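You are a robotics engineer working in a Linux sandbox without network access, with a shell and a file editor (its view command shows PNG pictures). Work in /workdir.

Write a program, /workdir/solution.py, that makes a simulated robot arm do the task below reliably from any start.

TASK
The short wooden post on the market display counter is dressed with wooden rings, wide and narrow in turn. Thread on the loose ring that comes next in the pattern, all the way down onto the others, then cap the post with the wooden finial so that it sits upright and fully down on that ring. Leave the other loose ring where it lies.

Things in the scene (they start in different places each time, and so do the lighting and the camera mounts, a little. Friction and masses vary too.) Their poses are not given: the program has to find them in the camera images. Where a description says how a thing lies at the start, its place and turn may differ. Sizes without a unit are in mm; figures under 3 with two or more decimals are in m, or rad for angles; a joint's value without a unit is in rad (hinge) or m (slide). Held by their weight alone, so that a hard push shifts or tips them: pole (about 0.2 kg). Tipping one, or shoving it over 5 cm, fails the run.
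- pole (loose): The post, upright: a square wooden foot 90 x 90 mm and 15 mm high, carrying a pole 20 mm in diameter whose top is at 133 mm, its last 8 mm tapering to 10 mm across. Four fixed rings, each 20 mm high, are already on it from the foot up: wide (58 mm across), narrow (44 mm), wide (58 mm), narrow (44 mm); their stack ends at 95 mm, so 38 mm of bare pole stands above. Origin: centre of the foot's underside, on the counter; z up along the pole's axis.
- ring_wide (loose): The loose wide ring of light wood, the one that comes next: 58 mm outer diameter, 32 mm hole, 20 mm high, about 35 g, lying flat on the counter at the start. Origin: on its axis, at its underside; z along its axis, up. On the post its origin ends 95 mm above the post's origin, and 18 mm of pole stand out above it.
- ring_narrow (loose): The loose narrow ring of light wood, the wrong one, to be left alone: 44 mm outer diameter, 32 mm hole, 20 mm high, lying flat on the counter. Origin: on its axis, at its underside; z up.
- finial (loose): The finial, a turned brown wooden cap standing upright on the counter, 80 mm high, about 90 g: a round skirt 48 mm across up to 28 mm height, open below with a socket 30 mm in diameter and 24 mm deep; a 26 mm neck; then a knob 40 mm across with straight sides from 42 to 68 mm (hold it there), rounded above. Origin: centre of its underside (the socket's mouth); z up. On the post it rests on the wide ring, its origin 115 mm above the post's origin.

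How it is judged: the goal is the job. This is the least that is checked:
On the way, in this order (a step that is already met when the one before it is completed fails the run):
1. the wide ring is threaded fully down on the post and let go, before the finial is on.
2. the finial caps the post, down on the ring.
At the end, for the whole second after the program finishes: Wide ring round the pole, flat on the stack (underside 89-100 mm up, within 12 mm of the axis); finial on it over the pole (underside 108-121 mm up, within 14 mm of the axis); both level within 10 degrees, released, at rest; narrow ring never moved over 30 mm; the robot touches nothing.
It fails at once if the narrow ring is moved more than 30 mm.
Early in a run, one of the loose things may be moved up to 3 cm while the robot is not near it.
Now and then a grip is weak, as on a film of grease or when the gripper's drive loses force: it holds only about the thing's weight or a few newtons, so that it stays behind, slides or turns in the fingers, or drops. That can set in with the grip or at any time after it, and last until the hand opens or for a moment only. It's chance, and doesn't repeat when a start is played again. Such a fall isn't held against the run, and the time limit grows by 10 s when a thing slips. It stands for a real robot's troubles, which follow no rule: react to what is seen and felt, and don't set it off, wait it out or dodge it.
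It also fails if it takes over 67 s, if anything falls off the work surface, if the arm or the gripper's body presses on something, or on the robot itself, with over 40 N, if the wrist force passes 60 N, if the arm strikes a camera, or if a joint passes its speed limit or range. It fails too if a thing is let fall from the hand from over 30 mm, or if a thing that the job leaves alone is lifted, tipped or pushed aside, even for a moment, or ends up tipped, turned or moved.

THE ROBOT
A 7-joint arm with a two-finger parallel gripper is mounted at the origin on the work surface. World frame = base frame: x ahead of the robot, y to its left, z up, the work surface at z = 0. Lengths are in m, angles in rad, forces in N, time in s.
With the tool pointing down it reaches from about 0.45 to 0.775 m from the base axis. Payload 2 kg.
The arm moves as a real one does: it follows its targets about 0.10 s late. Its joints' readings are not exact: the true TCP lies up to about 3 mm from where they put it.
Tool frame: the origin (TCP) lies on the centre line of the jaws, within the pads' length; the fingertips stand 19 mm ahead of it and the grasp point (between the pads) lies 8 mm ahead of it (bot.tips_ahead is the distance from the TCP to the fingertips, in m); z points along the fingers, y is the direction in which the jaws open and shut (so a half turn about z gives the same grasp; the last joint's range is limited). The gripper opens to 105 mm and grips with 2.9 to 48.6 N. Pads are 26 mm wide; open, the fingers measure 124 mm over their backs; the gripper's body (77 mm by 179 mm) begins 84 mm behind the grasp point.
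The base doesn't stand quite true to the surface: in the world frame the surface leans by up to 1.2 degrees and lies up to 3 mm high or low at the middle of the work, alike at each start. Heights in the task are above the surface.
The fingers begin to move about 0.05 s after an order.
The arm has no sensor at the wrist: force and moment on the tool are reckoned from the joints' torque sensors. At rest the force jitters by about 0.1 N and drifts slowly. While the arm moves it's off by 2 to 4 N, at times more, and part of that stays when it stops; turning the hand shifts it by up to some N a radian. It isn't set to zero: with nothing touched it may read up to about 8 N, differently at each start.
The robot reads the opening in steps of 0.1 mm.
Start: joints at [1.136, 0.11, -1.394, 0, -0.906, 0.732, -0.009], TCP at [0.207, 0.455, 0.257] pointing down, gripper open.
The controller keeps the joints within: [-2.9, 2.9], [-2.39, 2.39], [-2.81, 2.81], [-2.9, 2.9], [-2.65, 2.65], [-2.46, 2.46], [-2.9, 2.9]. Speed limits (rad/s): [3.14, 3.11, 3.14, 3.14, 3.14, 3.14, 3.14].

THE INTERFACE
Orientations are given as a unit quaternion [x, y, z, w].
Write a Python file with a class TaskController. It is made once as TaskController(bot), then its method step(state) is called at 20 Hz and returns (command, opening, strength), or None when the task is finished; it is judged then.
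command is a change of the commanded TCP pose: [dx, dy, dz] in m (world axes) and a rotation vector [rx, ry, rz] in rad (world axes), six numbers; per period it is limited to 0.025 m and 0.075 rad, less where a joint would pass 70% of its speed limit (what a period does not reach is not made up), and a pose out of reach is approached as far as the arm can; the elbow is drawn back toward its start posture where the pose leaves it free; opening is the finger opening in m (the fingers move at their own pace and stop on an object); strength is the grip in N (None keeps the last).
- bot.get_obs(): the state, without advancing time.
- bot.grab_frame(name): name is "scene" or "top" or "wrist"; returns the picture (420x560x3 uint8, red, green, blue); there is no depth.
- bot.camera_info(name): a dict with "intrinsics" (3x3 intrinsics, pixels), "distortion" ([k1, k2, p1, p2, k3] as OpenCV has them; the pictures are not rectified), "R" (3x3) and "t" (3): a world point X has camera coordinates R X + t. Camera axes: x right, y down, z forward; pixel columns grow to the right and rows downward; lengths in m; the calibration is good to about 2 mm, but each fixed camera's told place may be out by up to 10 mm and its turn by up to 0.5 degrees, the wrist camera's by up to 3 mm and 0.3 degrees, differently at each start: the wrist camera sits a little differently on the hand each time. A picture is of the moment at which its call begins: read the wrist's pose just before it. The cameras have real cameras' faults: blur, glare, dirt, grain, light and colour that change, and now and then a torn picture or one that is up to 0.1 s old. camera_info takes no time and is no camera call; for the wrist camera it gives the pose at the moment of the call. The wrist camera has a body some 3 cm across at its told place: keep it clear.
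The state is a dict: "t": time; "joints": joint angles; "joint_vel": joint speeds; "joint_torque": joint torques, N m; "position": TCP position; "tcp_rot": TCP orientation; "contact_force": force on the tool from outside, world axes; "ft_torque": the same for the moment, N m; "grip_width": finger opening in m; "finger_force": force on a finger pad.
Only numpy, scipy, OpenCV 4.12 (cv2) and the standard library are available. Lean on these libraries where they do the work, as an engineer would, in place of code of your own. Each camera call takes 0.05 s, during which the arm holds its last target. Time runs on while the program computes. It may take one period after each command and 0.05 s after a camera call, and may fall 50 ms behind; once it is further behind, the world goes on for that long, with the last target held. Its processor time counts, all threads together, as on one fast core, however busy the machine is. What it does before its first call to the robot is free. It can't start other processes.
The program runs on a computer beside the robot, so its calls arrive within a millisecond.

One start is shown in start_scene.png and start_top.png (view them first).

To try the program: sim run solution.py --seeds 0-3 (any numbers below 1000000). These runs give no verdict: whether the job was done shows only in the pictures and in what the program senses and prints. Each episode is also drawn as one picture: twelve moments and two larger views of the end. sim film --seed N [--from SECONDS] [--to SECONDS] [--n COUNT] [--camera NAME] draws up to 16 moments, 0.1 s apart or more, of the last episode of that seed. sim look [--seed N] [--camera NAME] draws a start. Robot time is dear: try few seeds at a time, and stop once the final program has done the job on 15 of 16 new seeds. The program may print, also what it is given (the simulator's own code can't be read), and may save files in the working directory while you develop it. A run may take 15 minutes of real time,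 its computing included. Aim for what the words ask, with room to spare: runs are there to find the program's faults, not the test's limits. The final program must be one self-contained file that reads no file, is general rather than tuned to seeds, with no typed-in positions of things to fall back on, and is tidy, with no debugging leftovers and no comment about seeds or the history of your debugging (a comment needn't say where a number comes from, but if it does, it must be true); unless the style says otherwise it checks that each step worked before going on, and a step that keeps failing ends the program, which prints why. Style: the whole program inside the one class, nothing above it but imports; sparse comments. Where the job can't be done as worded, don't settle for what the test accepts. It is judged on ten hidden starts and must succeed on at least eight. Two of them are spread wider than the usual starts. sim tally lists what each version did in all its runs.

View /workdir/start_scene.png

View /workdir/start_top.png

```bash
cd /workdir; ls -la; sim --help; sim run --help; nproc; python3 -V
```

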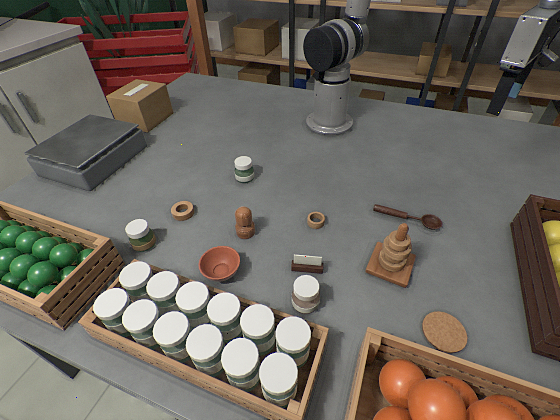

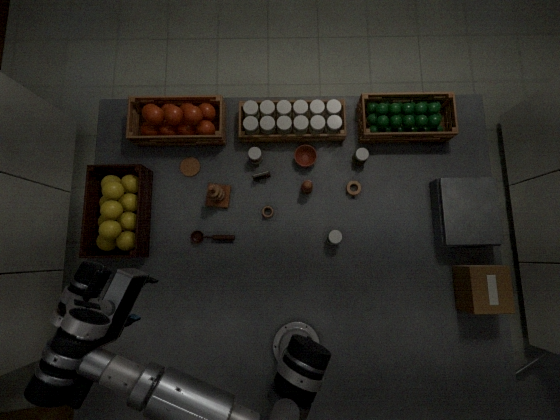

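```text
total 772
drwxr-xr-x  3 agent agent   4096 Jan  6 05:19 .
drwxr-xr-x 23 root  root    4096 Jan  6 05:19 ..
drwxr-xr-x  2 agent agent   4096 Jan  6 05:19 pics
-rw-r--r--  1 agent agent 421993 Jan  1  1970 start_scene.png
-rw-r--r--  1 agent agent 351615 Jan  1  1970 start_top.png
usage: sim [-h] {run,look,film,tally} ...

positional arguments:
  {run,look,film,tally}

options:
  -h, --help            show this help message and exit
usage: sim run [-h] [--seeds SEEDS] [--film] program

positional arguments:
  program

options:
  -h, --help     show this help message and exit
  --seeds SEEDS
  --film
4
Python 3.13.15
```

```bash
cd /workdir; sim look --help; sim film --help; sim tally; for s in 0 1 2 3 4 5; do sim look --seed $s; done; ls pics
```

```text
usage: sim look [-h] [--seed SEED] [--camera CAMERA]

options:
  -h, --help       show this help message and exit
  --seed SEED
  --camera CAMERA
usage: sim film [-h] [--seed SEED] [--from START] [--to STOP] [--n N]
                [--camera CAMERA]

options:
  -h, --help       show this help message and exit
  --seed SEED
  --from START
  --to STOP
  --n N
  --camera CAMERA
no runs yet
picture: /workdir/pics/look_1.png
picture: /workdir/pics/look_2.png
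picture: /workdir/pics/look_3.png
picture: /workdir/pics/look_4.png
picture: /workdir/pics/look_5.png
picture: /workdir/pics/look_6.png
look_1.png
look_2.png
look_3.png
look_4.png
look_5.png
look_6.png
```

```bash
cd /workdir; python3 -c "
import cv2,numpy as np
ims=[cv2.imread(f'pics/look_{i}.png') for i in range(1,7)]
print(ims[0].shape)
cv2.imwrite('m.png',np.vstack([np.hstack(ims[:3]),np.hstack(ims[3:])]))"
```

View /workdir/m.png

```text
(420, 560, 3)
```

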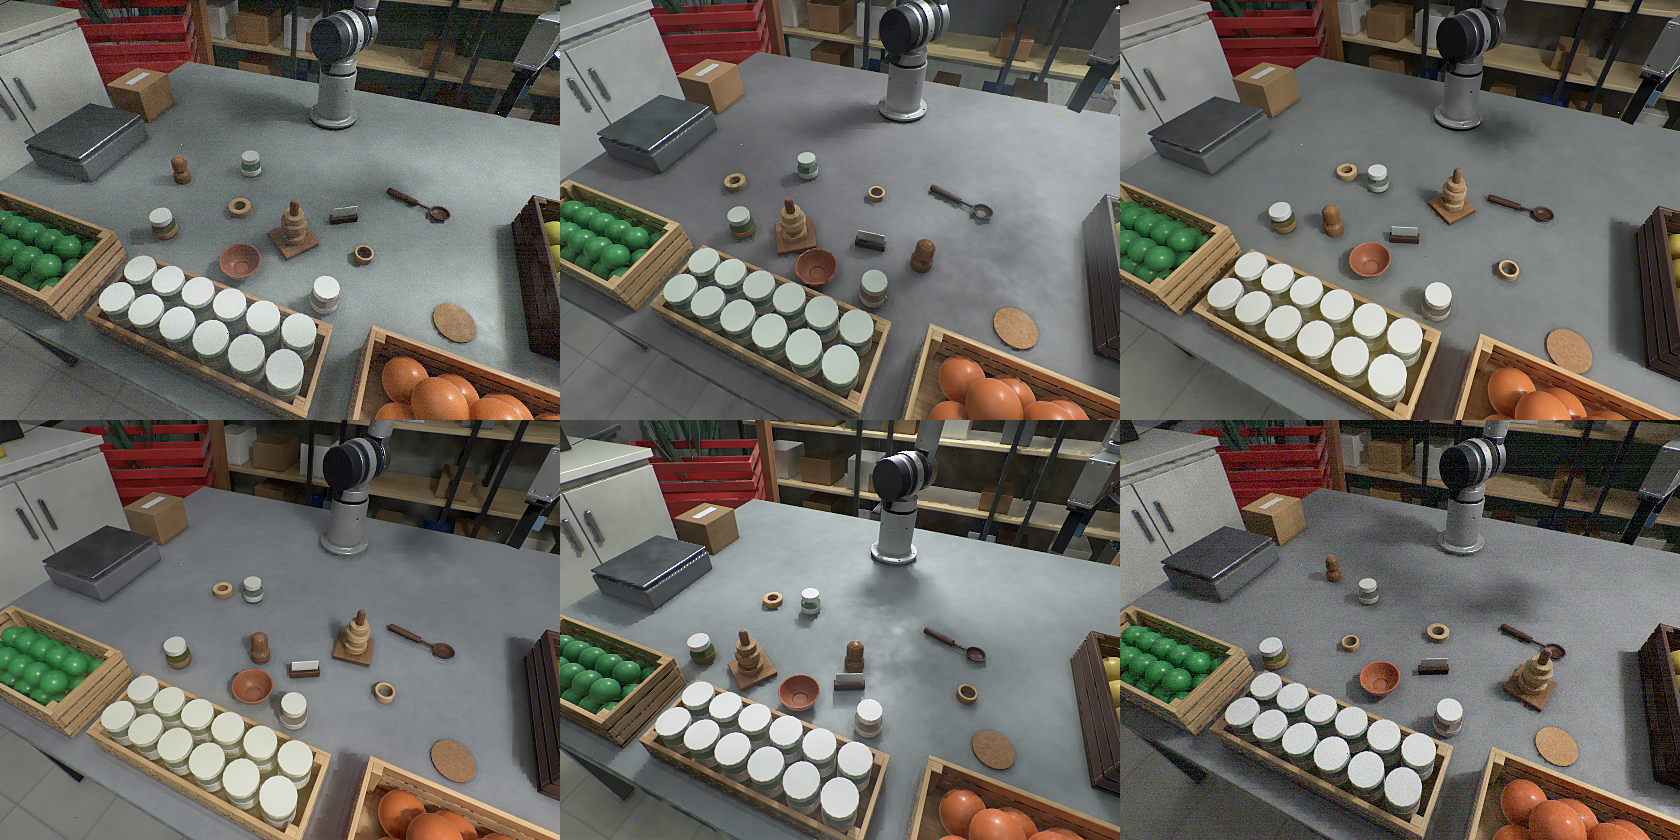

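```bash
cd /workdir; mkdir -p d; cat > probe.py <<'E'
import numpy as np, cv2, pickle, time
from scipy.spatial.transform import Rotation as Ro
class TaskController:
    def __init__(s,bot):
        s.bot=bot; s.g=s.run(); s.rec=[]
    def snap(s,n):
        o=s.bot.get_obs(); ci=s.bot.camera_info(n); im=s.bot.grab_frame(n)
        s.rec.append((n,o,ci,im))
    def step(s,st):
        s.st=st
        return next(s.g,None)
    def run(s):
        np.set_printoptions(precision=4,suppress=True)
        print(s.st, s.bot.tips_ahead, [a for a in dir(s.bot) if a[0]!='_'])
        for n in ('scene','top','wrist'):
            s.snap(n); c=s.rec[-1][2]; print(n,c, -np.array(c['R']).T@c['t'])
        R=Ro.from_quat(s.st['tcp_rot']); print(R.as_matrix())
        print('cam in tool', R.inv().apply(-np.array(c['R']).T@c['t']-s.st['position']), R.inv().as_matrix()@np.array(c['R']).T)
        pickle.dump(s.rec,open('d/p0.pkl','wb'))
        cv2.imwrite('w.png',s.rec[-1][3][...,::-1])
        yield np.zeros(6),0.105,None
E
sim run probe.py --seeds 0
```

View /workdir/w.png

```text
seed 0: ran (1.5 s)
  peaks (forces smoothed over 0.04 s; joint_speed as a share of its limit): {'wrist_N': 0.02, 'joint_speed': 0.0}
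  printed:
    {'t': 0.0, 'joints': array([ 1.1361,  0.1107, -1.3945,  0.0001, -0.9061,  0.7317, -0.0089]), 'joint_vel': array([-0.0017, -0.0008, -0.0015, -0.0001,  0.0011,  0.003 ,  0.0008]), 'joint_torque': array([  0.7585, -22.7767,  17.9434,  -0.2448,   0.7048,   0.7406,
             0.1367]), 'position': array([0.2064, 0.4552, 0.2569]), 'tcp_rot': array([-0.5417,  0.8406, -0.0003, -0.0006]), 'contact_force': array([ 1.869 ,  1.6454, -2.6318]), 'ft_torque': array([ 0.3613, -0.2232,  0.1162]), 'finger_force': 0.0, 'grip_width': 0.10522799999999999} 0.019 ['Unreachable', 'camera_info', 'get_obs', 'grab_frame', 'tips_ahead']
    scene {'intrinsics': array([[320.4075,   0.    , 281.2413],
           [  0.    , 320.4513, 205.6675],
           [  0.    ,   0.    ,   1.    ]]), 'distortion': array([-0.033 ,  0.0374,  0.0003, -0.0001, -0.013 ]), 'R': array([[-0.3683,  0.9297,  0.0073],
           [ 0.6695,  0.2707, -0.6917],
           [-0.645 , -0.2499, -0.7222]]), 't': array([ 0.1858, -0.3233,  1.1651])} [1.0364 0.206  0.6164]
    top {'intrinsics': array([[304.7567,   0.    , 287.935 ],
           [  0.    , 304.7567, 209.0858],
           [  0.    ,   0.    ,   1.    ]]), 'distortion': array([0., 0., 0., 0., 0.]), 'R': array([[ 0.0081, -1.    , -0.0041],
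           [-0.9798, -0.0071, -0.1998],
           [ 0.1997,  0.0056, -0.9798]]), 't': array([0.0029, 0.5184, 1.0855])} [0.2911 0.0004 1.1672]
    wrist {'intrinsics': array([[430.5   ,   0.    , 279.5875],
           [  0.    , 430.5   , 182.8125],
           [  0.    ,   0.    ,   1.    ]]), 'distortion': array([ 0.16, -0.22,  0.  ,  0.  ,  0.  ]), 'R': array([[ 0.9109, -0.4126,  0.0004],
           [-0.3965, -0.8753,  0.2769],
           [-0.1139, -0.2524, -0.9609]]), 't': array([0.0153, 0.4444, 0.5598])} [0.226  0.5366 0.4148]
    [[-0.4131 -0.9107 -0.0007]
     [-0.9107  0.4131 -0.0012]
     [ 0.0014  0.0001 -1.    ]]
    cam in tool [-0.082   0.0158 -0.1581] [[-0.0005  0.9613  0.2755]
     [-1.     -0.0004 -0.0006]
     [-0.0004 -0.2755  0.9613]]
seed 0 drawn, picture: /workdir/pics/film_1_0.png
1 run
```

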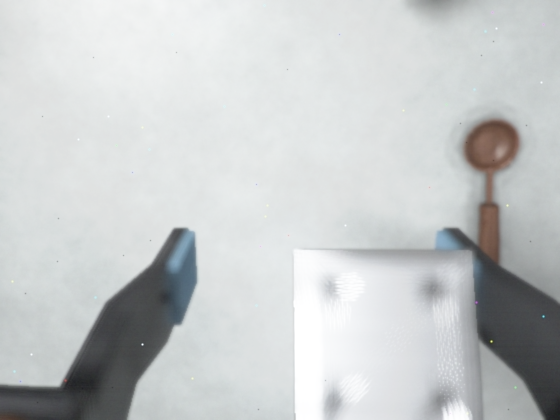

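```bash
cd /workdir; for s in 1 2 3 4; do sim look --seed $s --camera wrist; done; python3 -c "
import cv2,numpy as np
ims=[cv2.imread(f'pics/look_{i}.png') for i in range(7,11)]
cv2.imwrite('m.png',np.vstack([np.hstack(ims[:2]),np.hstack(ims[2:])]))"
```

View /workdir/m.png

View /workdir/pics/film_1_0.png

```text
picture: /workdir/pics/look_7.png
picture: /workdir/pics/look_8.png
picture: /workdir/pics/look_9.png
picture: /workdir/pics/look_10.png
```

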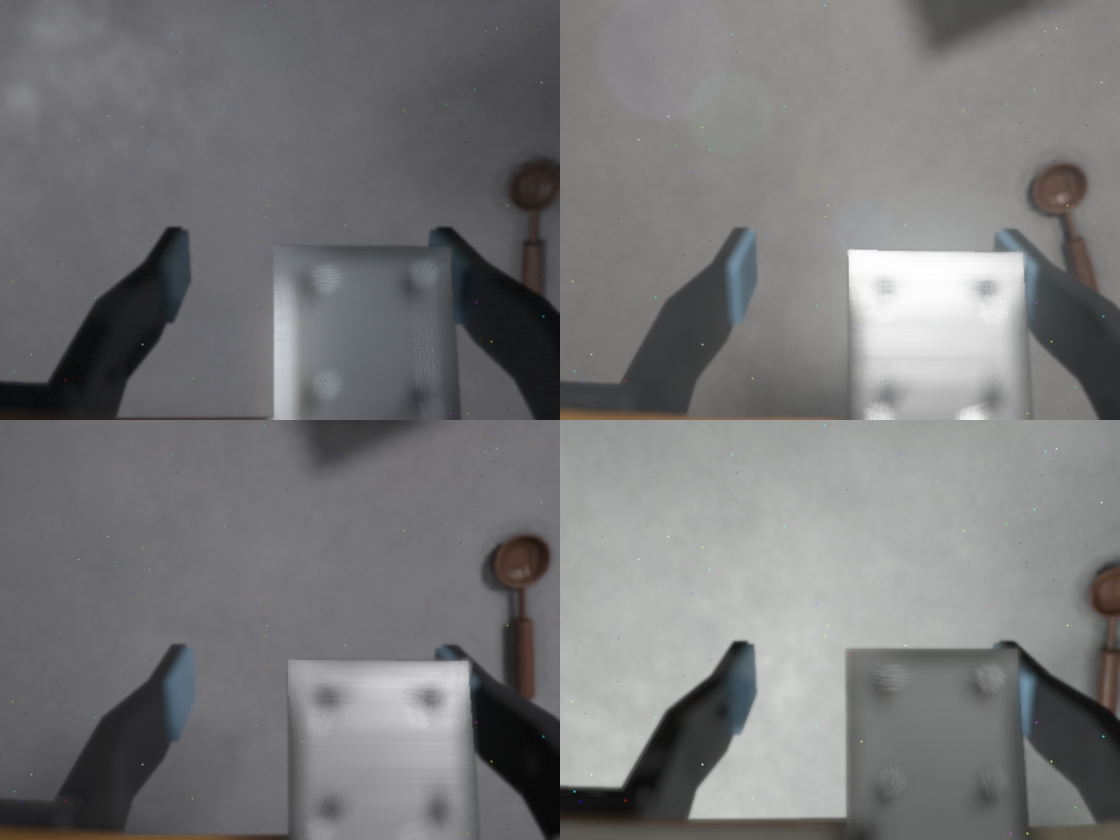

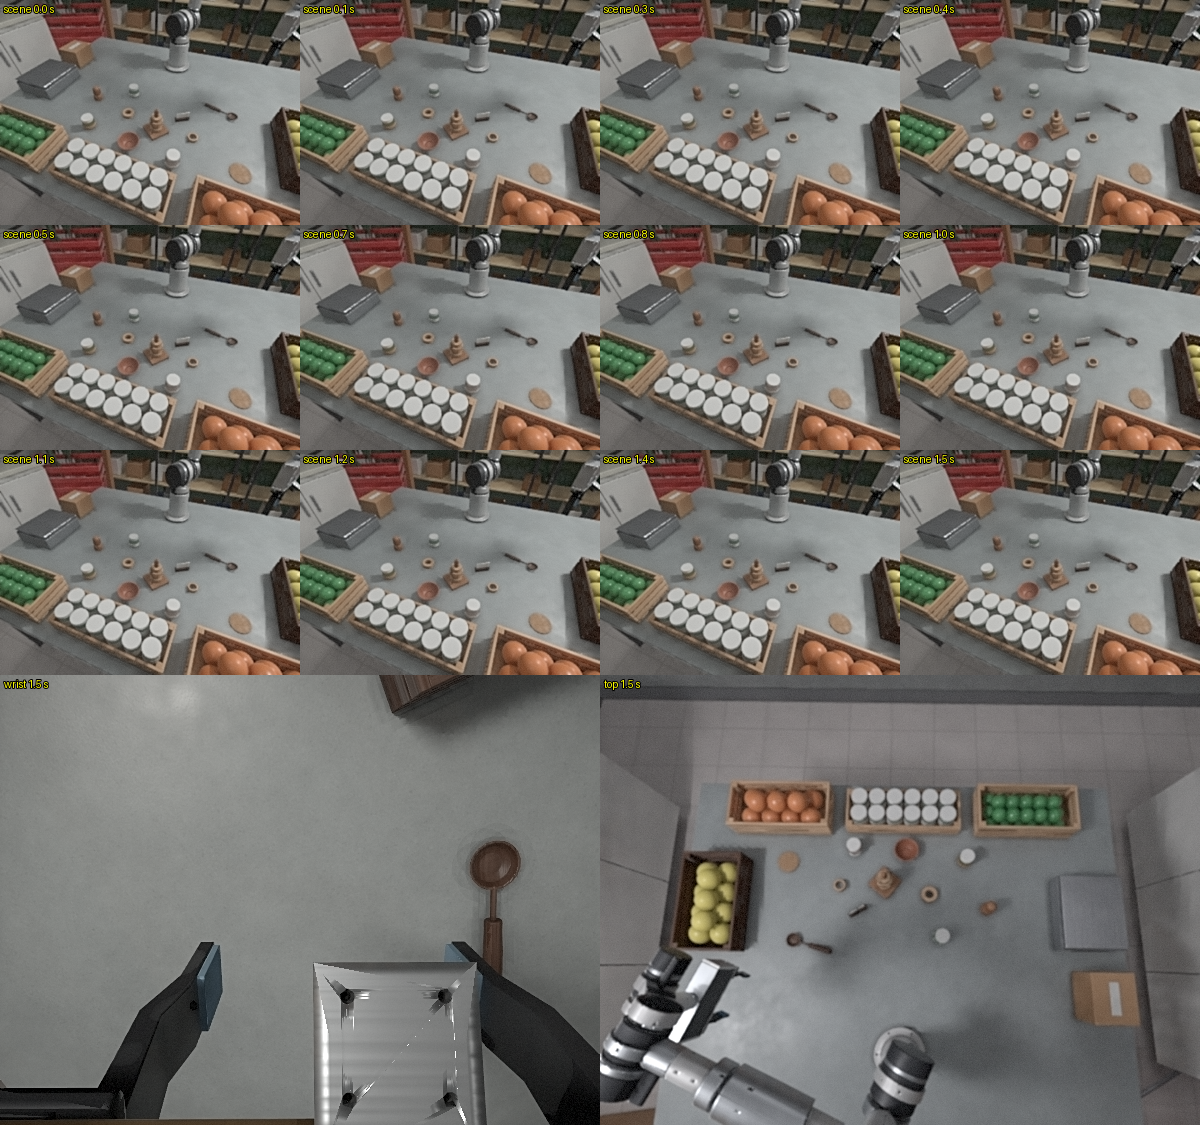

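```bash
cd /workdir; cat > probe.py <<'E'
import numpy as np, cv2, pickle, time, glob
class TaskController:
    def __init__(s,bot): s.bot=bot
    def step(s,st):
        rec=[]
        for k in range(3):
          for n in ('scene','top'):
            o=s.bot.get_obs(); ci=s.bot.camera_info(n); im=s.bot.grab_frame(n)
            rec.append((n,o,ci,im))
        fn='d/f_%d.pkl'%time.time_ns()
        pickle.dump(rec,open(fn,'wb')); print(fn)
        return None
E
sim run probe.py --seeds 0-15 | grep -E "ran|pkl" | paste - - ; python3 -c "
import cv2,numpy as np,pickle,glob
ims=[]
for f in sorted(glob.glob('d/f_*.pkl')):
    r=pickle.load(open(f,'rb')); im=np.median([x[3] for x in r if x[0]=='top'],0)[110:290,140:420,::-1]
    im=im*110/np.median(im)
    ims.append(cv2.resize(np.clip(im,0,255).astype('u1'),None,fx=1.6,fy=1.6))
cv2.imwrite('m.png',np.vstack([np.hstack(ims[i:i+4]) for i in range(0,16,4)]))"
```

View /workdir/m.png

```text
seed 0: ran (1.6 s)	    d/f_1799212914153051902.pkl
seed 1: ran (1.6 s)	    d/f_1799212914699659199.pkl
seed 2: ran (1.6 s)	    d/f_1799212914412470610.pkl
seed 3: ran (1.6 s)	    d/f_1799212914754080098.pkl
seed 4: ran (1.6 s)	    d/f_1799212922817366071.pkl
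seed 5: ran (1.6 s)	    d/f_1799212922005218094.pkl
seed 6: ran (1.6 s)	    d/f_1799212923802380016.pkl
seed 7: ran (1.6 s)	    d/f_1799212923871899895.pkl
seed 8: ran (1.6 s)	    d/f_1799212931234635346.pkl
seed 9: ran (1.6 s)	    d/f_1799212932265745607.pkl
seed 10: ran (1.6 s)	    d/f_1799212933121381122.pkl
seed 11: ran (1.6 s)	    d/f_1799212933552363974.pkl
seed 12: ran (1.6 s)	    d/f_1799212941117134014.pkl
seed 13: ran (1.6 s)	    d/f_1799212942360992775.pkl
seed 14: ran (1.6 s)	    d/f_1799212942570942964.pkl
seed 15: ran (1.6 s)	    d/f_1799212943493000664.pkl
```

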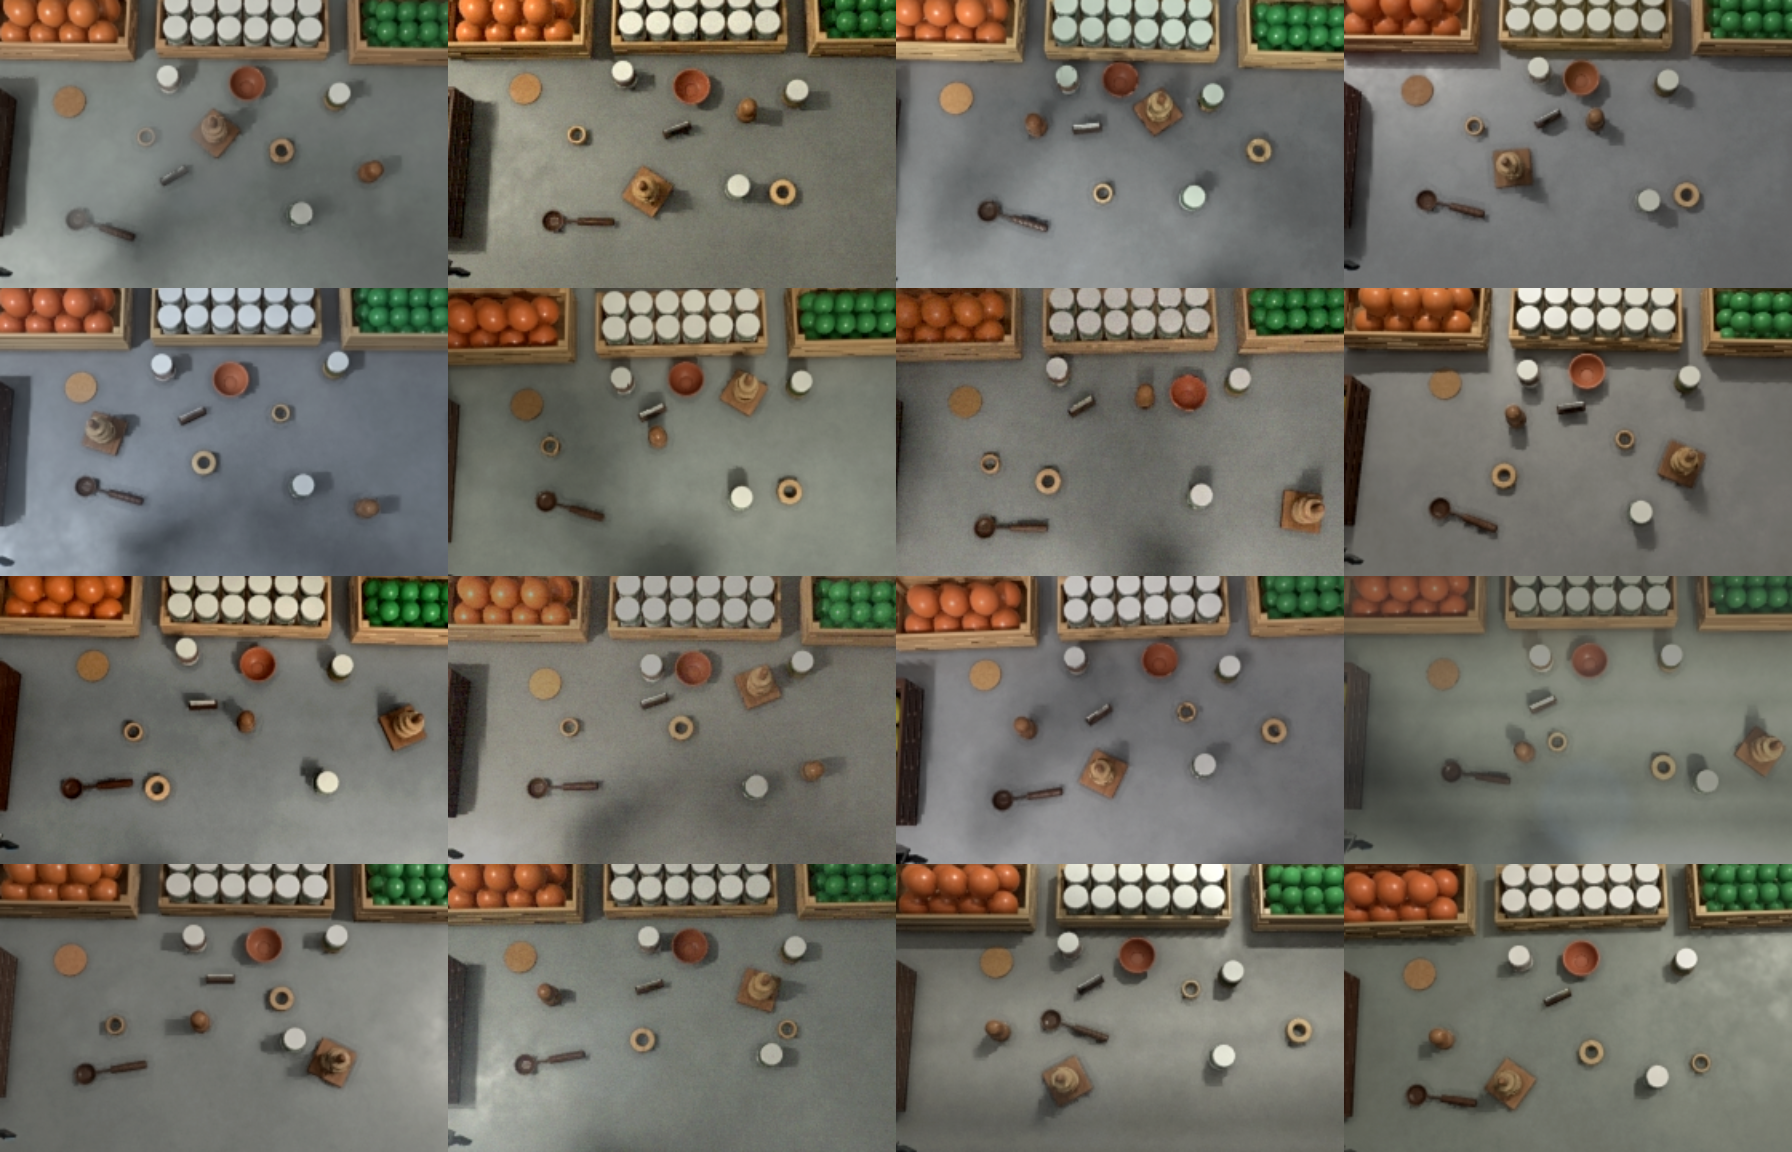

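```bash
cd /workdir; cat > v1.py <<'E'
import cv2,numpy as np,pickle,glob
ims=[]
for f in sorted(glob.glob('d/f_*.pkl'))[0:12:2]+sorted(glob.glob('d/f_*.pkl'))[11:13]:
    r=pickle.load(open(f,'rb'))
    row=[]
    for n,sl in (('top',np.s_[110:290,140:420]),('scene',np.s_[130:350,120:480])):
        im=np.median([x[3] for x in r if x[0]==n],0)[sl].astype('f4')
        im=im/np.median(im.reshape(-1,3),0)
        l=np.log(im+0.1)
        c1=l[...,0]-l[...,2]; c2=l[...,0]-l[...,1]
        for v in (im[...,::-1]*110, cv2.merge([c1*200+30]*3)):
            row.append(cv2.resize(np.clip(v,0,255).astype('u1'),(450,280)))
    ims.append(np.hstack(row))
cv2.imwrite('m.png',np.vstack(ims[:3]+ims[-2:]))
E
python3 v1.py
```

View /workdir/m.png

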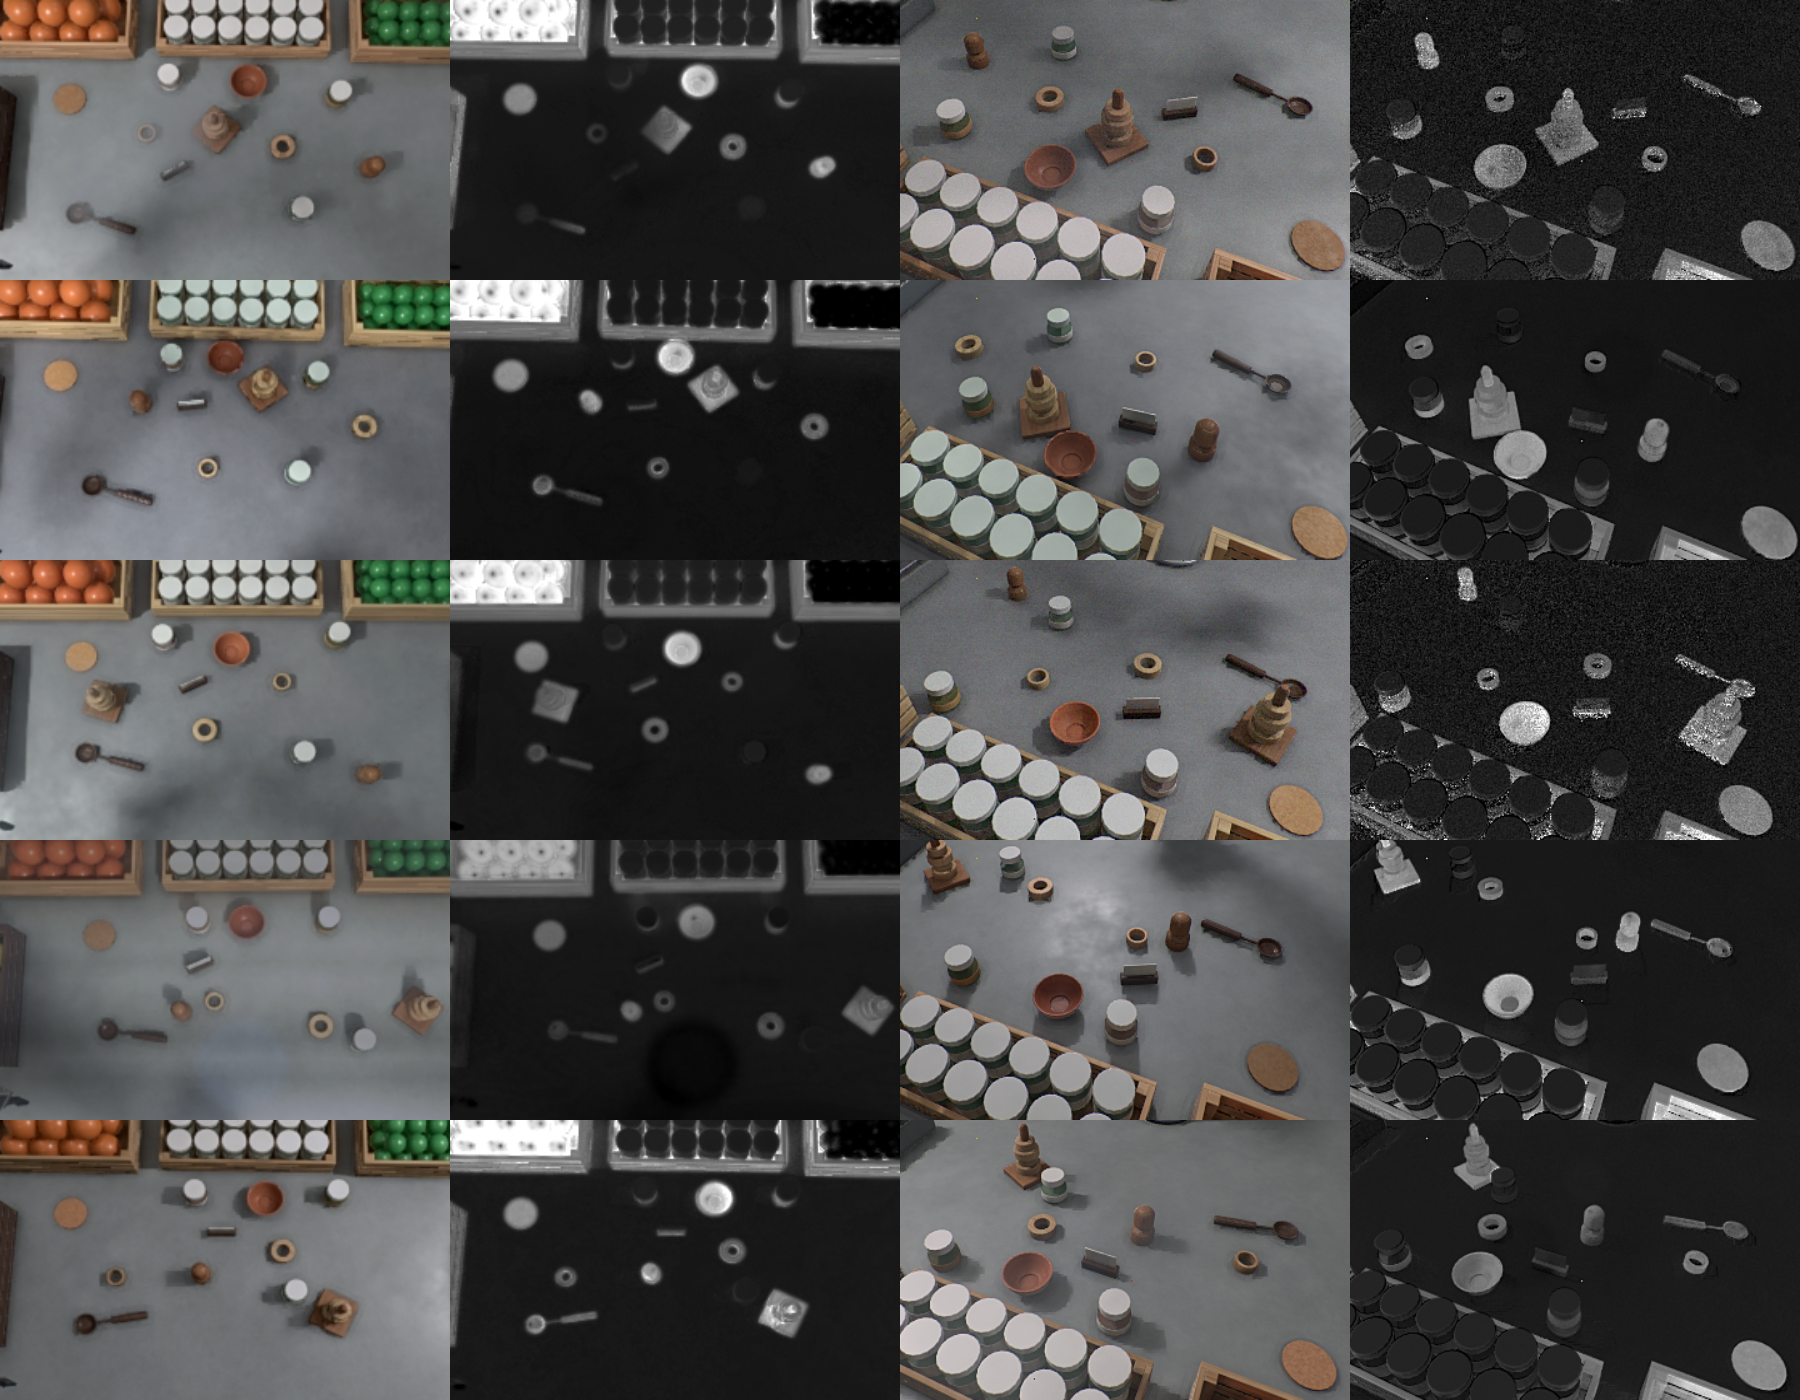

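```bash
cd /workdir; cat > vis.py <<'E'
import numpy as np, cv2
from scipy import ndimage
from scipy.spatial.transform import Rotation
class V:
    # Solids of revolution as convex pieces, each a list of (radius, height).
    PIECES = {
        "ring": [[(.029, 0), (.029, .020)]],
        "narrow": [[(.022, 0), (.022, .020)]],
        "finial": [[(.024, 0), (.024, .028)], [(.013, .028), (.013, .042)],
                   [(.020, .042), (.020, .068), (.017, .074), (.011, .0785), (.003, .080)]],
        "post": [[(.029, .015), (.029, .035)], [(.022, .035), (.022, .055)],
                 [(.029, .055), (.029, .075)], [(.022, .075), (.022, .095)],
                 [(.010, .095), (.010, .125), (.005, .133)]],
    }
    def circle(self, r, z, n=32):
        a = np.linspace(0, 2*np.pi, n, endpoint=False)
        return np.c_[r*np.cos(a), r*np.sin(a), np.full(n, z)]
    def __init__(self):
        self.solids={k:[np.vstack([self.circle(*p) for p in piece]) for piece in v] for k,v in self.PIECES.items()}
        self.solids["post"].append(np.array([[x,y,z] for x in (-.045,.045) for y in (-.045,.045) for z in (0,.015)]))
        self.bore=[self.circle(.016,0),self.circle(.016,.02)]
    def view(self, info, img):
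        K=np.array(info["intrinsics"]); 
        img=cv2.undistort(img.astype(np.float32),K,np.array(info["distortion"]))
        img=img/np.median(img[100:300:4,140:420:4].reshape(-1,3),0)
        s=cv2.GaussianBlur(img,(0,0),.7)
        wood=np.log((s[...,0]+.15)/(s[...,2]+.15))
        return dict(P=K@np.c_[info["R"],info["t"]],img=img,wood=np.clip(wood,0,.8).astype('f4'))
    def project(self,view,X):
        h=X@view["P"][:,:3].T+view["P"][:,3]
        return h[...,:2]/h[...,2:]
    def silhouette(self,view,kind,pos,rot,pad):
        px=[self.project(view,s@rot.T+pos) for s in self.solids[kind]]
        allp=np.vstack(px)
        lo=np.floor(allp.min(0)-pad).astype(int); size=np.ceil(allp.max(0)+pad).astype(int)-lo
        def fill(polys):
            m=np.zeros(size[::-1]*4,np.uint8)
            for p in polys:
                cv2.fillConvexPoly(m,cv2.convexHull(np.round((p-lo)*4+1.5).astype(np.int32)),255)
            return m
        m=fill(px)
        if kind in ("ring","narrow"):
            a,b=(fill([self.project(view,c@rot.T+pos)]) for c in self.bore)
            m&=~(a&b)
        return cv2.resize(m,tuple(size),interpolation=cv2.INTER_AREA).astype('f4')/255,lo
    def match(self,view,kind,centre,rot,places,pad=4):
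        t,lo=self.silhouette(view,kind,centre,rot,pad)
        mid=rot[:,2]*self.PIECES[kind][-1][-1][1]/2
        at=self.project(view,places+mid)-self.project(view,centre+mid)+lo
        a=np.maximum(np.floor(at.min(0)).astype(int),0); b=np.ceil(at.max(0)).astype(int)+t.shape[::-1]+1
        win=view["wood"][a[1]:max(b[1],0),a[0]:max(b[0],0)]
        if win.shape[0]<=t.shape[0] or win.shape[1]<=t.shape[1]: return np.zeros(len(places))
        t=cv2.GaussianBlur(t,(0,0),1.)
        m=cv2.dilate((t>.5).astype('u1'),cv2.getStructuringElement(cv2.MORPH_ELLIPSE,(2*pad+1,)*2)).astype('f4')
        n=m.sum(); t=(t-(t*m).sum()/n)*m; t/=np.linalg.norm(t)
        cc=lambda x,k: cv2.matchTemplate(x,k,cv2.TM_CCORR)
        var=cc(win*win,m)-cc(win,m)**2/n
        s=cc(win,t)/np.sqrt(np.maximum(var,0)+n*.03**2)
        return ndimage.map_coordinates(s,(at-a).T[::-1],order=1)
    def search(self,views,kind,rots):
        step,n=.004,25
        xs=.25+step*np.arange(6*n); ys=-.5+step*np.arange(10*n)
        G=np.stack(np.meshgrid(xs,ys,[0.],indexing='ij'),-1)[:,:,0]
        maps=np.zeros((len(views),)+G.shape[:2])
        for v,m in zip(views,maps):
            for i in range(0,len(xs),n):
                for j in range(0,len(ys),n):
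                    g=G[i:i+n,j:j+n].reshape(-1,3)
                    m[i:i+n,j:j+n]=np.max([self.match(v,kind,g.mean(0),r,g) for r in rots],0).reshape(n,n)
        tot=np.mean([ndimage.maximum_filter(m,7)*.9+.1*ndimage.gaussian_filter(m,2) for m in maps],0)
        out=[]
        for _ in range(3):
            k=np.unravel_index(tot.argmax(),tot.shape)
            out.append((G[k],tot[k],[ndimage.maximum_filter(m,7)[k] for m in maps])); tot[np.linalg.norm(G-G[k],axis=2)<.05]=0
        return out
if __name__=="__main__":
    import pickle,glob,time
    cv2.setNumThreads(1)
    v=V(); np.set_printoptions(precision=2,suppress=True); ims=[]
    for f in sorted(glob.glob('d/f_*.pkl')):
        r=pickle.load(open(f,'rb')); t0=time.process_time()
        views=[v.view([x[2] for x in r if x[0]==n][0],np.median([x[3] for x in r if x[0]==n],0)) for n in ('top','scene')]
        im=np.clip(views[0]['img'][...,::-1]*110,0,255).astype('u1').copy()
        for k in ('ring','narrow','finial','post'):
            rots=[Rotation.from_euler('z',a,degrees=True).as_matrix() for a in ((0,30,60) if k=='post' else (0,))]
            o=v.search(views,k,rots)
            print(k.ljust(7),*['%s %.2f %s |'%(p[:2],s,np.array(e)) for p,s,e in o])
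            cv2.putText(im,k[0],tuple(v.project(views[0],o[0][0]).astype(int)),0,.4,(255,255,0))
        print(time.process_time()-t0)
        ims.append(cv2.resize(im[110:290,140:420],None,fx=1.6,fy=1.6))
    cv2.imwrite('m.png',np.vstack([np.hstack(ims[i:i+4]) for i in range(0,16,4)]))
E
OMP_NUM_THREADS=1 python3 vis.py
```

View /workdir/m.png

```text
ring    [ 0.55 -0.1 ] 0.87 [0.89 0.92] | [0.67 0.42] 0.68 [0.79 0.62] | [ 0.49 -0.31] 0.60 [0.62 0.61] |
narrow  [ 0.49 -0.31] 0.70 [0.71 0.74] | [ 0.55 -0.1 ] 0.69 [0.79 0.65] | [0.57 0.23] 0.67 [0.56 0.87] |
finial  [ 0.49 -0.31] 0.91 [0.94 0.92] | [ 0.55 -0.1 ] 0.66 [0.79 0.58] | [0.67 0.42] 0.64 [0.76 0.54] |
post    [0.59 0.06] 0.82 [0.86 0.82] | [ 0.7  -0.02] 0.67 [0.79 0.59] | [0.66 0.42] 0.53 [0.65 0.42] |
1.5255446890000002
ring    [ 0.44 -0.19] 0.82 [0.75 0.94] | [0.7  0.44] 0.66 [0.81 0.56] | [ 0.63 -0.11] 0.62 [0.64 0.66] |
narrow  [0.58 0.3 ] 0.79 [0.84 0.84] | [ 0.44 -0.19] 0.68 [0.64 0.77] | [ 0.63 -0.11] 0.68 [0.72 0.71] |
finial  [ 0.63 -0.11] 0.91 [0.94 0.95] | [ 0.44 -0.18] 0.67 [0.79 0.59] | [0.58 0.3 ] 0.66 [0.79 0.55] |
post    [0.44 0.12] 0.91 [0.94 0.92] | [0.69 0.02] 0.69 [0.85 0.57] | [ 0.44 -0.19] 0.47 [0.57 0.39] |
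1.447493815
ring    [ 0.56 -0.3 ] 0.87 [0.91 0.91] | [0.68 0.43] 0.66 [0.76 0.62] | [0.45 0.07] 0.54 [0.54 0.59] |
narrow  [0.45 0.07] 0.77 [0.78 0.87] | [ 0.56 -0.3 ] 0.76 [0.79 0.81] | [0.61 0.23] 0.66 [0.73 0.65] |
finial  [0.6  0.23] 0.88 [0.92 0.91] | [ 0.56 -0.3 ] 0.64 [0.79 0.57] | [0.45 0.07] 0.64 [0.83 0.51] |
post    [ 0.65 -0.06] 0.80 [0.93 0.72] | [0.73 0.03] 0.67 [0.76 0.6 ] | [0.67 0.43] 0.53 [0.67 0.41] |
1.4156755029999997
ring    [ 0.43 -0.25] 0.87 [0.86 0.96] | [0.68 0.42] 0.71 [0.81 0.64] | [0.58 0.27] 0.62 [0.67 0.62] |
narrow  [0.58 0.27] 0.83 [0.87 0.88] | [ 0.43 -0.25] 0.76 [0.77 0.82] | [0.4  0.37] 0.69 [0.72 0.72] |
finial  [ 0.6  -0.03] 0.90 [0.92 0.93] | [ 0.43 -0.24] 0.68 [0.82 0.6 ] | [0.58 0.26] 0.66 [0.82 0.54] |
post    [0.48 0.17] 0.89 [0.94 0.89] | [0.7 0. ] 0.67 [0.82 0.54] | [0.67 0.41] 0.51 [0.65 0.38] |
1.4671396000000003
ring    [0.48 0.08] 0.86 [0.89 0.9 ] | [0.68 0.38] 0.66 [0.76 0.59] | [ 0.61 -0.11] 0.64 [0.61 0.7 ] |
narrow  [ 0.61 -0.11] 0.83 [0.84 0.91] | [0.48 0.08] 0.74 [0.79 0.74] | [ 0.37 -0.31] 0.66 [0.69 0.68] |
finial  [ 0.37 -0.31] 0.88 [0.91 0.91] | [ 0.61 -0.11] 0.65 [0.79 0.55] | [0.68 0.38] 0.64 [0.75 0.57] |
post    [0.55 0.32] 0.78 [0.87 0.72] | [0.68 0.01] 0.71 [0.84 0.6 ] | [0.67 0.38] 0.55 [0.68 0.44] |
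1.4443723320000004
ring    [ 0.43 -0.25] 0.83 [0.76 0.95] | [0.66 0.39] 0.68 [0.8 0.6] | [0.55 0.33] 0.66 [0.65 0.72] |
narrow  [0.55 0.33] 0.85 [0.86 0.93] | [ 0.43 -0.25] 0.75 [0.73 0.83] | [0.41 0.33] 0.65 [0.65 0.71] |
finial  [0.56 0.06] 0.87 [0.92 0.88] | [ 0.43 -0.24] 0.68 [0.8  0.59] | [0.66 0.38] 0.65 [0.78 0.54] |
post    [ 0.67 -0.15] 0.89 [0.93 0.89] | [ 0.7  -0.01] 0.67 [0.78 0.6 ] | [0.65 0.39] 0.55 [0.66 0.46] |
1.4150740820000003
ring    [0.46 0.2 ] 0.82 [0.84 0.87] | [0.67 0.4 ] 0.71 [0.79 0.67] | [0.51 0.34] 0.61 [0.62 0.64] |
narrow  [0.51 0.34] 0.81 [0.82 0.89] | [0.47 0.2 ] 0.75 [0.74 0.82] | [ 0.66 -0.04] 0.69 [0.74 0.7 ] |
finial  [ 0.66 -0.04] 0.91 [0.95 0.91] | [0.47 0.2 ] 0.67 [0.81 0.58] | [0.67 0.39] 0.64 [0.77 0.56] |
post    [ 0.38 -0.39] 0.85 [0.87 0.87] | [ 0.66 -0.14] 0.69 [0.83 0.58] | [0.66 0.4 ] 0.55 [0.66 0.46] |
1.4813434270000005
ring    [0.45 0.21] 0.82 [0.86 0.85] | [ 0.55 -0.08] 0.67 [0.67 0.72] | [0.68 0.37] 0.64 [0.76 0.56] |
narrow  [ 0.55 -0.08] 0.85 [0.85 0.93] | [0.45 0.21] 0.76 [0.76 0.82] | [0.37 0.36] 0.68 [0.71 0.71] |
finial  [0.59 0.19] 0.89 [0.91 0.93] | [0.45 0.21] 0.68 [0.83 0.59] | [ 0.55 -0.07] 0.68 [0.87 0.54] |
post    [ 0.49 -0.21] 0.89 [0.93 0.9 ] | [0.71 0.02] 0.65 [0.74 0.59] | [0.68 0.37] 0.53 [0.68 0.4 ] |
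1.4759247860000002
ring    [0.4 0.2] 0.82 [0.81 0.9 ] | [0.7  0.37] 0.65 [0.78 0.56] | [ 0.7  -0.24] 0.64 [0.61 0.73] |
narrow  [0.53 0.26] 0.80 [0.74 0.95] | [0.4 0.2] 0.75 [0.74 0.83] | [ 0.56 -0.01] 0.67 [0.71 0.67] |
finial  [ 0.56 -0.01] 0.88 [0.91 0.9 ] | [0.53 0.26] 0.69 [0.87 0.57] | [0.41 0.2 ] 0.65 [0.77 0.59] |
post    [ 0.56 -0.4 ] 0.86 [0.9  0.84] | [ 0.71 -0.04] 0.70 [0.85 0.57] | [0.69 0.37] 0.48 [0.69 0.28] |
1.4200561920000006
ring    [0.56 0.03] 0.83 [0.88 0.85] | [0.67 0.37] 0.64 [0.75 0.57] | [ 0.46 -0.28] 0.57 [0.55 0.62] |
narrow  [0.56 0.03] 0.74 [0.75 0.8 ] | [0.55 0.3 ] 0.72 [0.85 0.69] | [0.41 0.37] 0.69 [0.74 0.71] |
finial  [ 0.46 -0.27] 0.88 [0.92 0.89] | [0.67 0.36] 0.66 [0.74 0.61] | [0.56 0.03] 0.65 [0.75 0.6 ] |
post    [ 0.67 -0.15] 0.85 [0.92 0.81] | [0.7 0. ] 0.68 [0.82 0.57] | [0.66 0.37] 0.56 [0.69 0.44] |
1.5653369179999999
ring    [ 0.53 -0.3 ] 0.87 [0.87 0.94] | [0.69 0.4 ] 0.62 [0.8  0.47] | [ 0.58 -0.1 ] 0.61 [0.65 0.61] |
narrow  [ 0.58 -0.09] 0.82 [0.84 0.89] | [ 0.53 -0.3 ] 0.77 [0.79 0.81] | [0.55 0.3 ] 0.65 [0.74 0.62] |
finial  [0.55 0.3 ] 0.87 [0.93 0.87] | [ 0.53 -0.29] 0.68 [0.84 0.58] | [ 0.58 -0.09] 0.66 [0.82 0.54] |
post    [0.44 0.11] 0.91 [0.95 0.91] | [ 0.71 -0.04] 0.66 [0.78 0.55] | [ 0.79 -0.3 ] 0.48 [0.47 0.51] |
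1.4589896949999996
ring    [ 0.42 -0.17] 0.85 [0.85 0.92] | [0.66 0.37] 0.66 [0.77 0.61] | [0.49 0.08] 0.59 [0.57 0.64] |
narrow  [0.49 0.08] 0.79 [0.77 0.9 ] | [ 0.42 -0.17] 0.74 [0.75 0.8 ] | [0.46 0.16] 0.65 [0.65 0.71] |
finial  [0.46 0.16] 0.87 [0.9 0.9] | [0.66 0.36] 0.64 [0.75 0.58] | [0.49 0.08] 0.63 [0.78 0.55] |
post    [ 0.46 -0.41] 0.86 [0.89 0.88] | [0.69 0.  ] 0.69 [0.82 0.58] | [0.66 0.37] 0.55 [0.66 0.44] |
1.4985416059999999
ring    [ 0.57 -0.08] 0.82 [0.88 0.83] | [0.67 0.43] 0.69 [0.78 0.66] | [0.51 0.31] 0.59 [0.61 0.62] |
narrow  [0.51 0.31] 0.82 [0.83 0.9 ] | [ 0.57 -0.08] 0.75 [0.77 0.8 ] | [0.39 0.37] 0.67 [0.71 0.7 ] |
finial  [0.51 0.11] 0.83 [0.93 0.8 ] | [0.51 0.31] 0.63 [0.8  0.51] | [0.67 0.42] 0.62 [0.76 0.53] |
post    [ 0.43 -0.2 ] 0.86 [0.91 0.86] | [ 0.71 -0.04] 0.66 [0.82 0.51] | [0.66 0.43] 0.53 [0.68 0.39] |
1.4327291809999991
ring    [0.48 0.12] 0.86 [0.92 0.88] | [0.69 0.43] 0.66 [0.79 0.58] | [ 0.5  -0.22] 0.63 [0.67 0.62] |
narrow  [0.48 0.13] 0.75 [0.77 0.8 ] | [ 0.5  -0.22] 0.68 [0.85 0.57] | [0.42 0.4 ] 0.65 [0.64 0.71] |
finial  [0.59 0.35] 0.86 [0.9 0.9] | [0.7  0.42] 0.64 [0.79 0.53] | [ 0.51 -0.22] 0.63 [0.82 0.51] |
post    [ 0.59 -0.16] 0.84 [0.92 0.8 ] | [0.7  0.01] 0.67 [0.83 0.56] | [0.68 0.43] 0.48 [0.67 0.31] |
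1.4895918399999992
ring    [ 0.53 -0.36] 0.86 [0.85 0.92] | [0.69 0.37] 0.63 [0.77 0.52] | [ 0.62 -0.1 ] 0.63 [0.6  0.69] |
narrow  [ 0.62 -0.1 ] 0.82 [0.82 0.9 ] | [ 0.53 -0.36] 0.76 [0.79 0.78] | [0.55 0.23] 0.69 [0.73 0.72] |
finial  [0.52 0.35] 0.89 [0.93 0.92] | [ 0.53 -0.35] 0.67 [0.82 0.57] | [0.55 0.23] 0.65 [0.83 0.5 ] |
post    [0.4  0.18] 0.90 [0.94 0.9 ] | [0.7  0.02] 0.69 [0.83 0.59] | [0.7  0.37] 0.52 [0.7  0.36] |
1.463742374999999
ring    [ 0.47 -0.01] 0.85 [0.87 0.9 ] | [0.68 0.41] 0.69 [0.77 0.64] | [ 0.44 -0.27] 0.64 [0.57 0.76] |
narrow  [ 0.44 -0.27] 0.83 [0.81 0.94] | [ 0.47 -0.01] 0.74 [0.76 0.79] | [0.38 0.4 ] 0.68 [0.73 0.69] |
finial  [0.51 0.34] 0.90 [0.94 0.92] | [ 0.44 -0.26] 0.65 [0.79 0.56] | [0.68 0.4 ] 0.63 [0.76 0.54] |
post    [0.4  0.18] 0.89 [0.93 0.89] | [0.69 0.01] 0.69 [0.84 0.58] | [0.67 0.4 ] 0.55 [0.68 0.44] |
1.482075829000003
```

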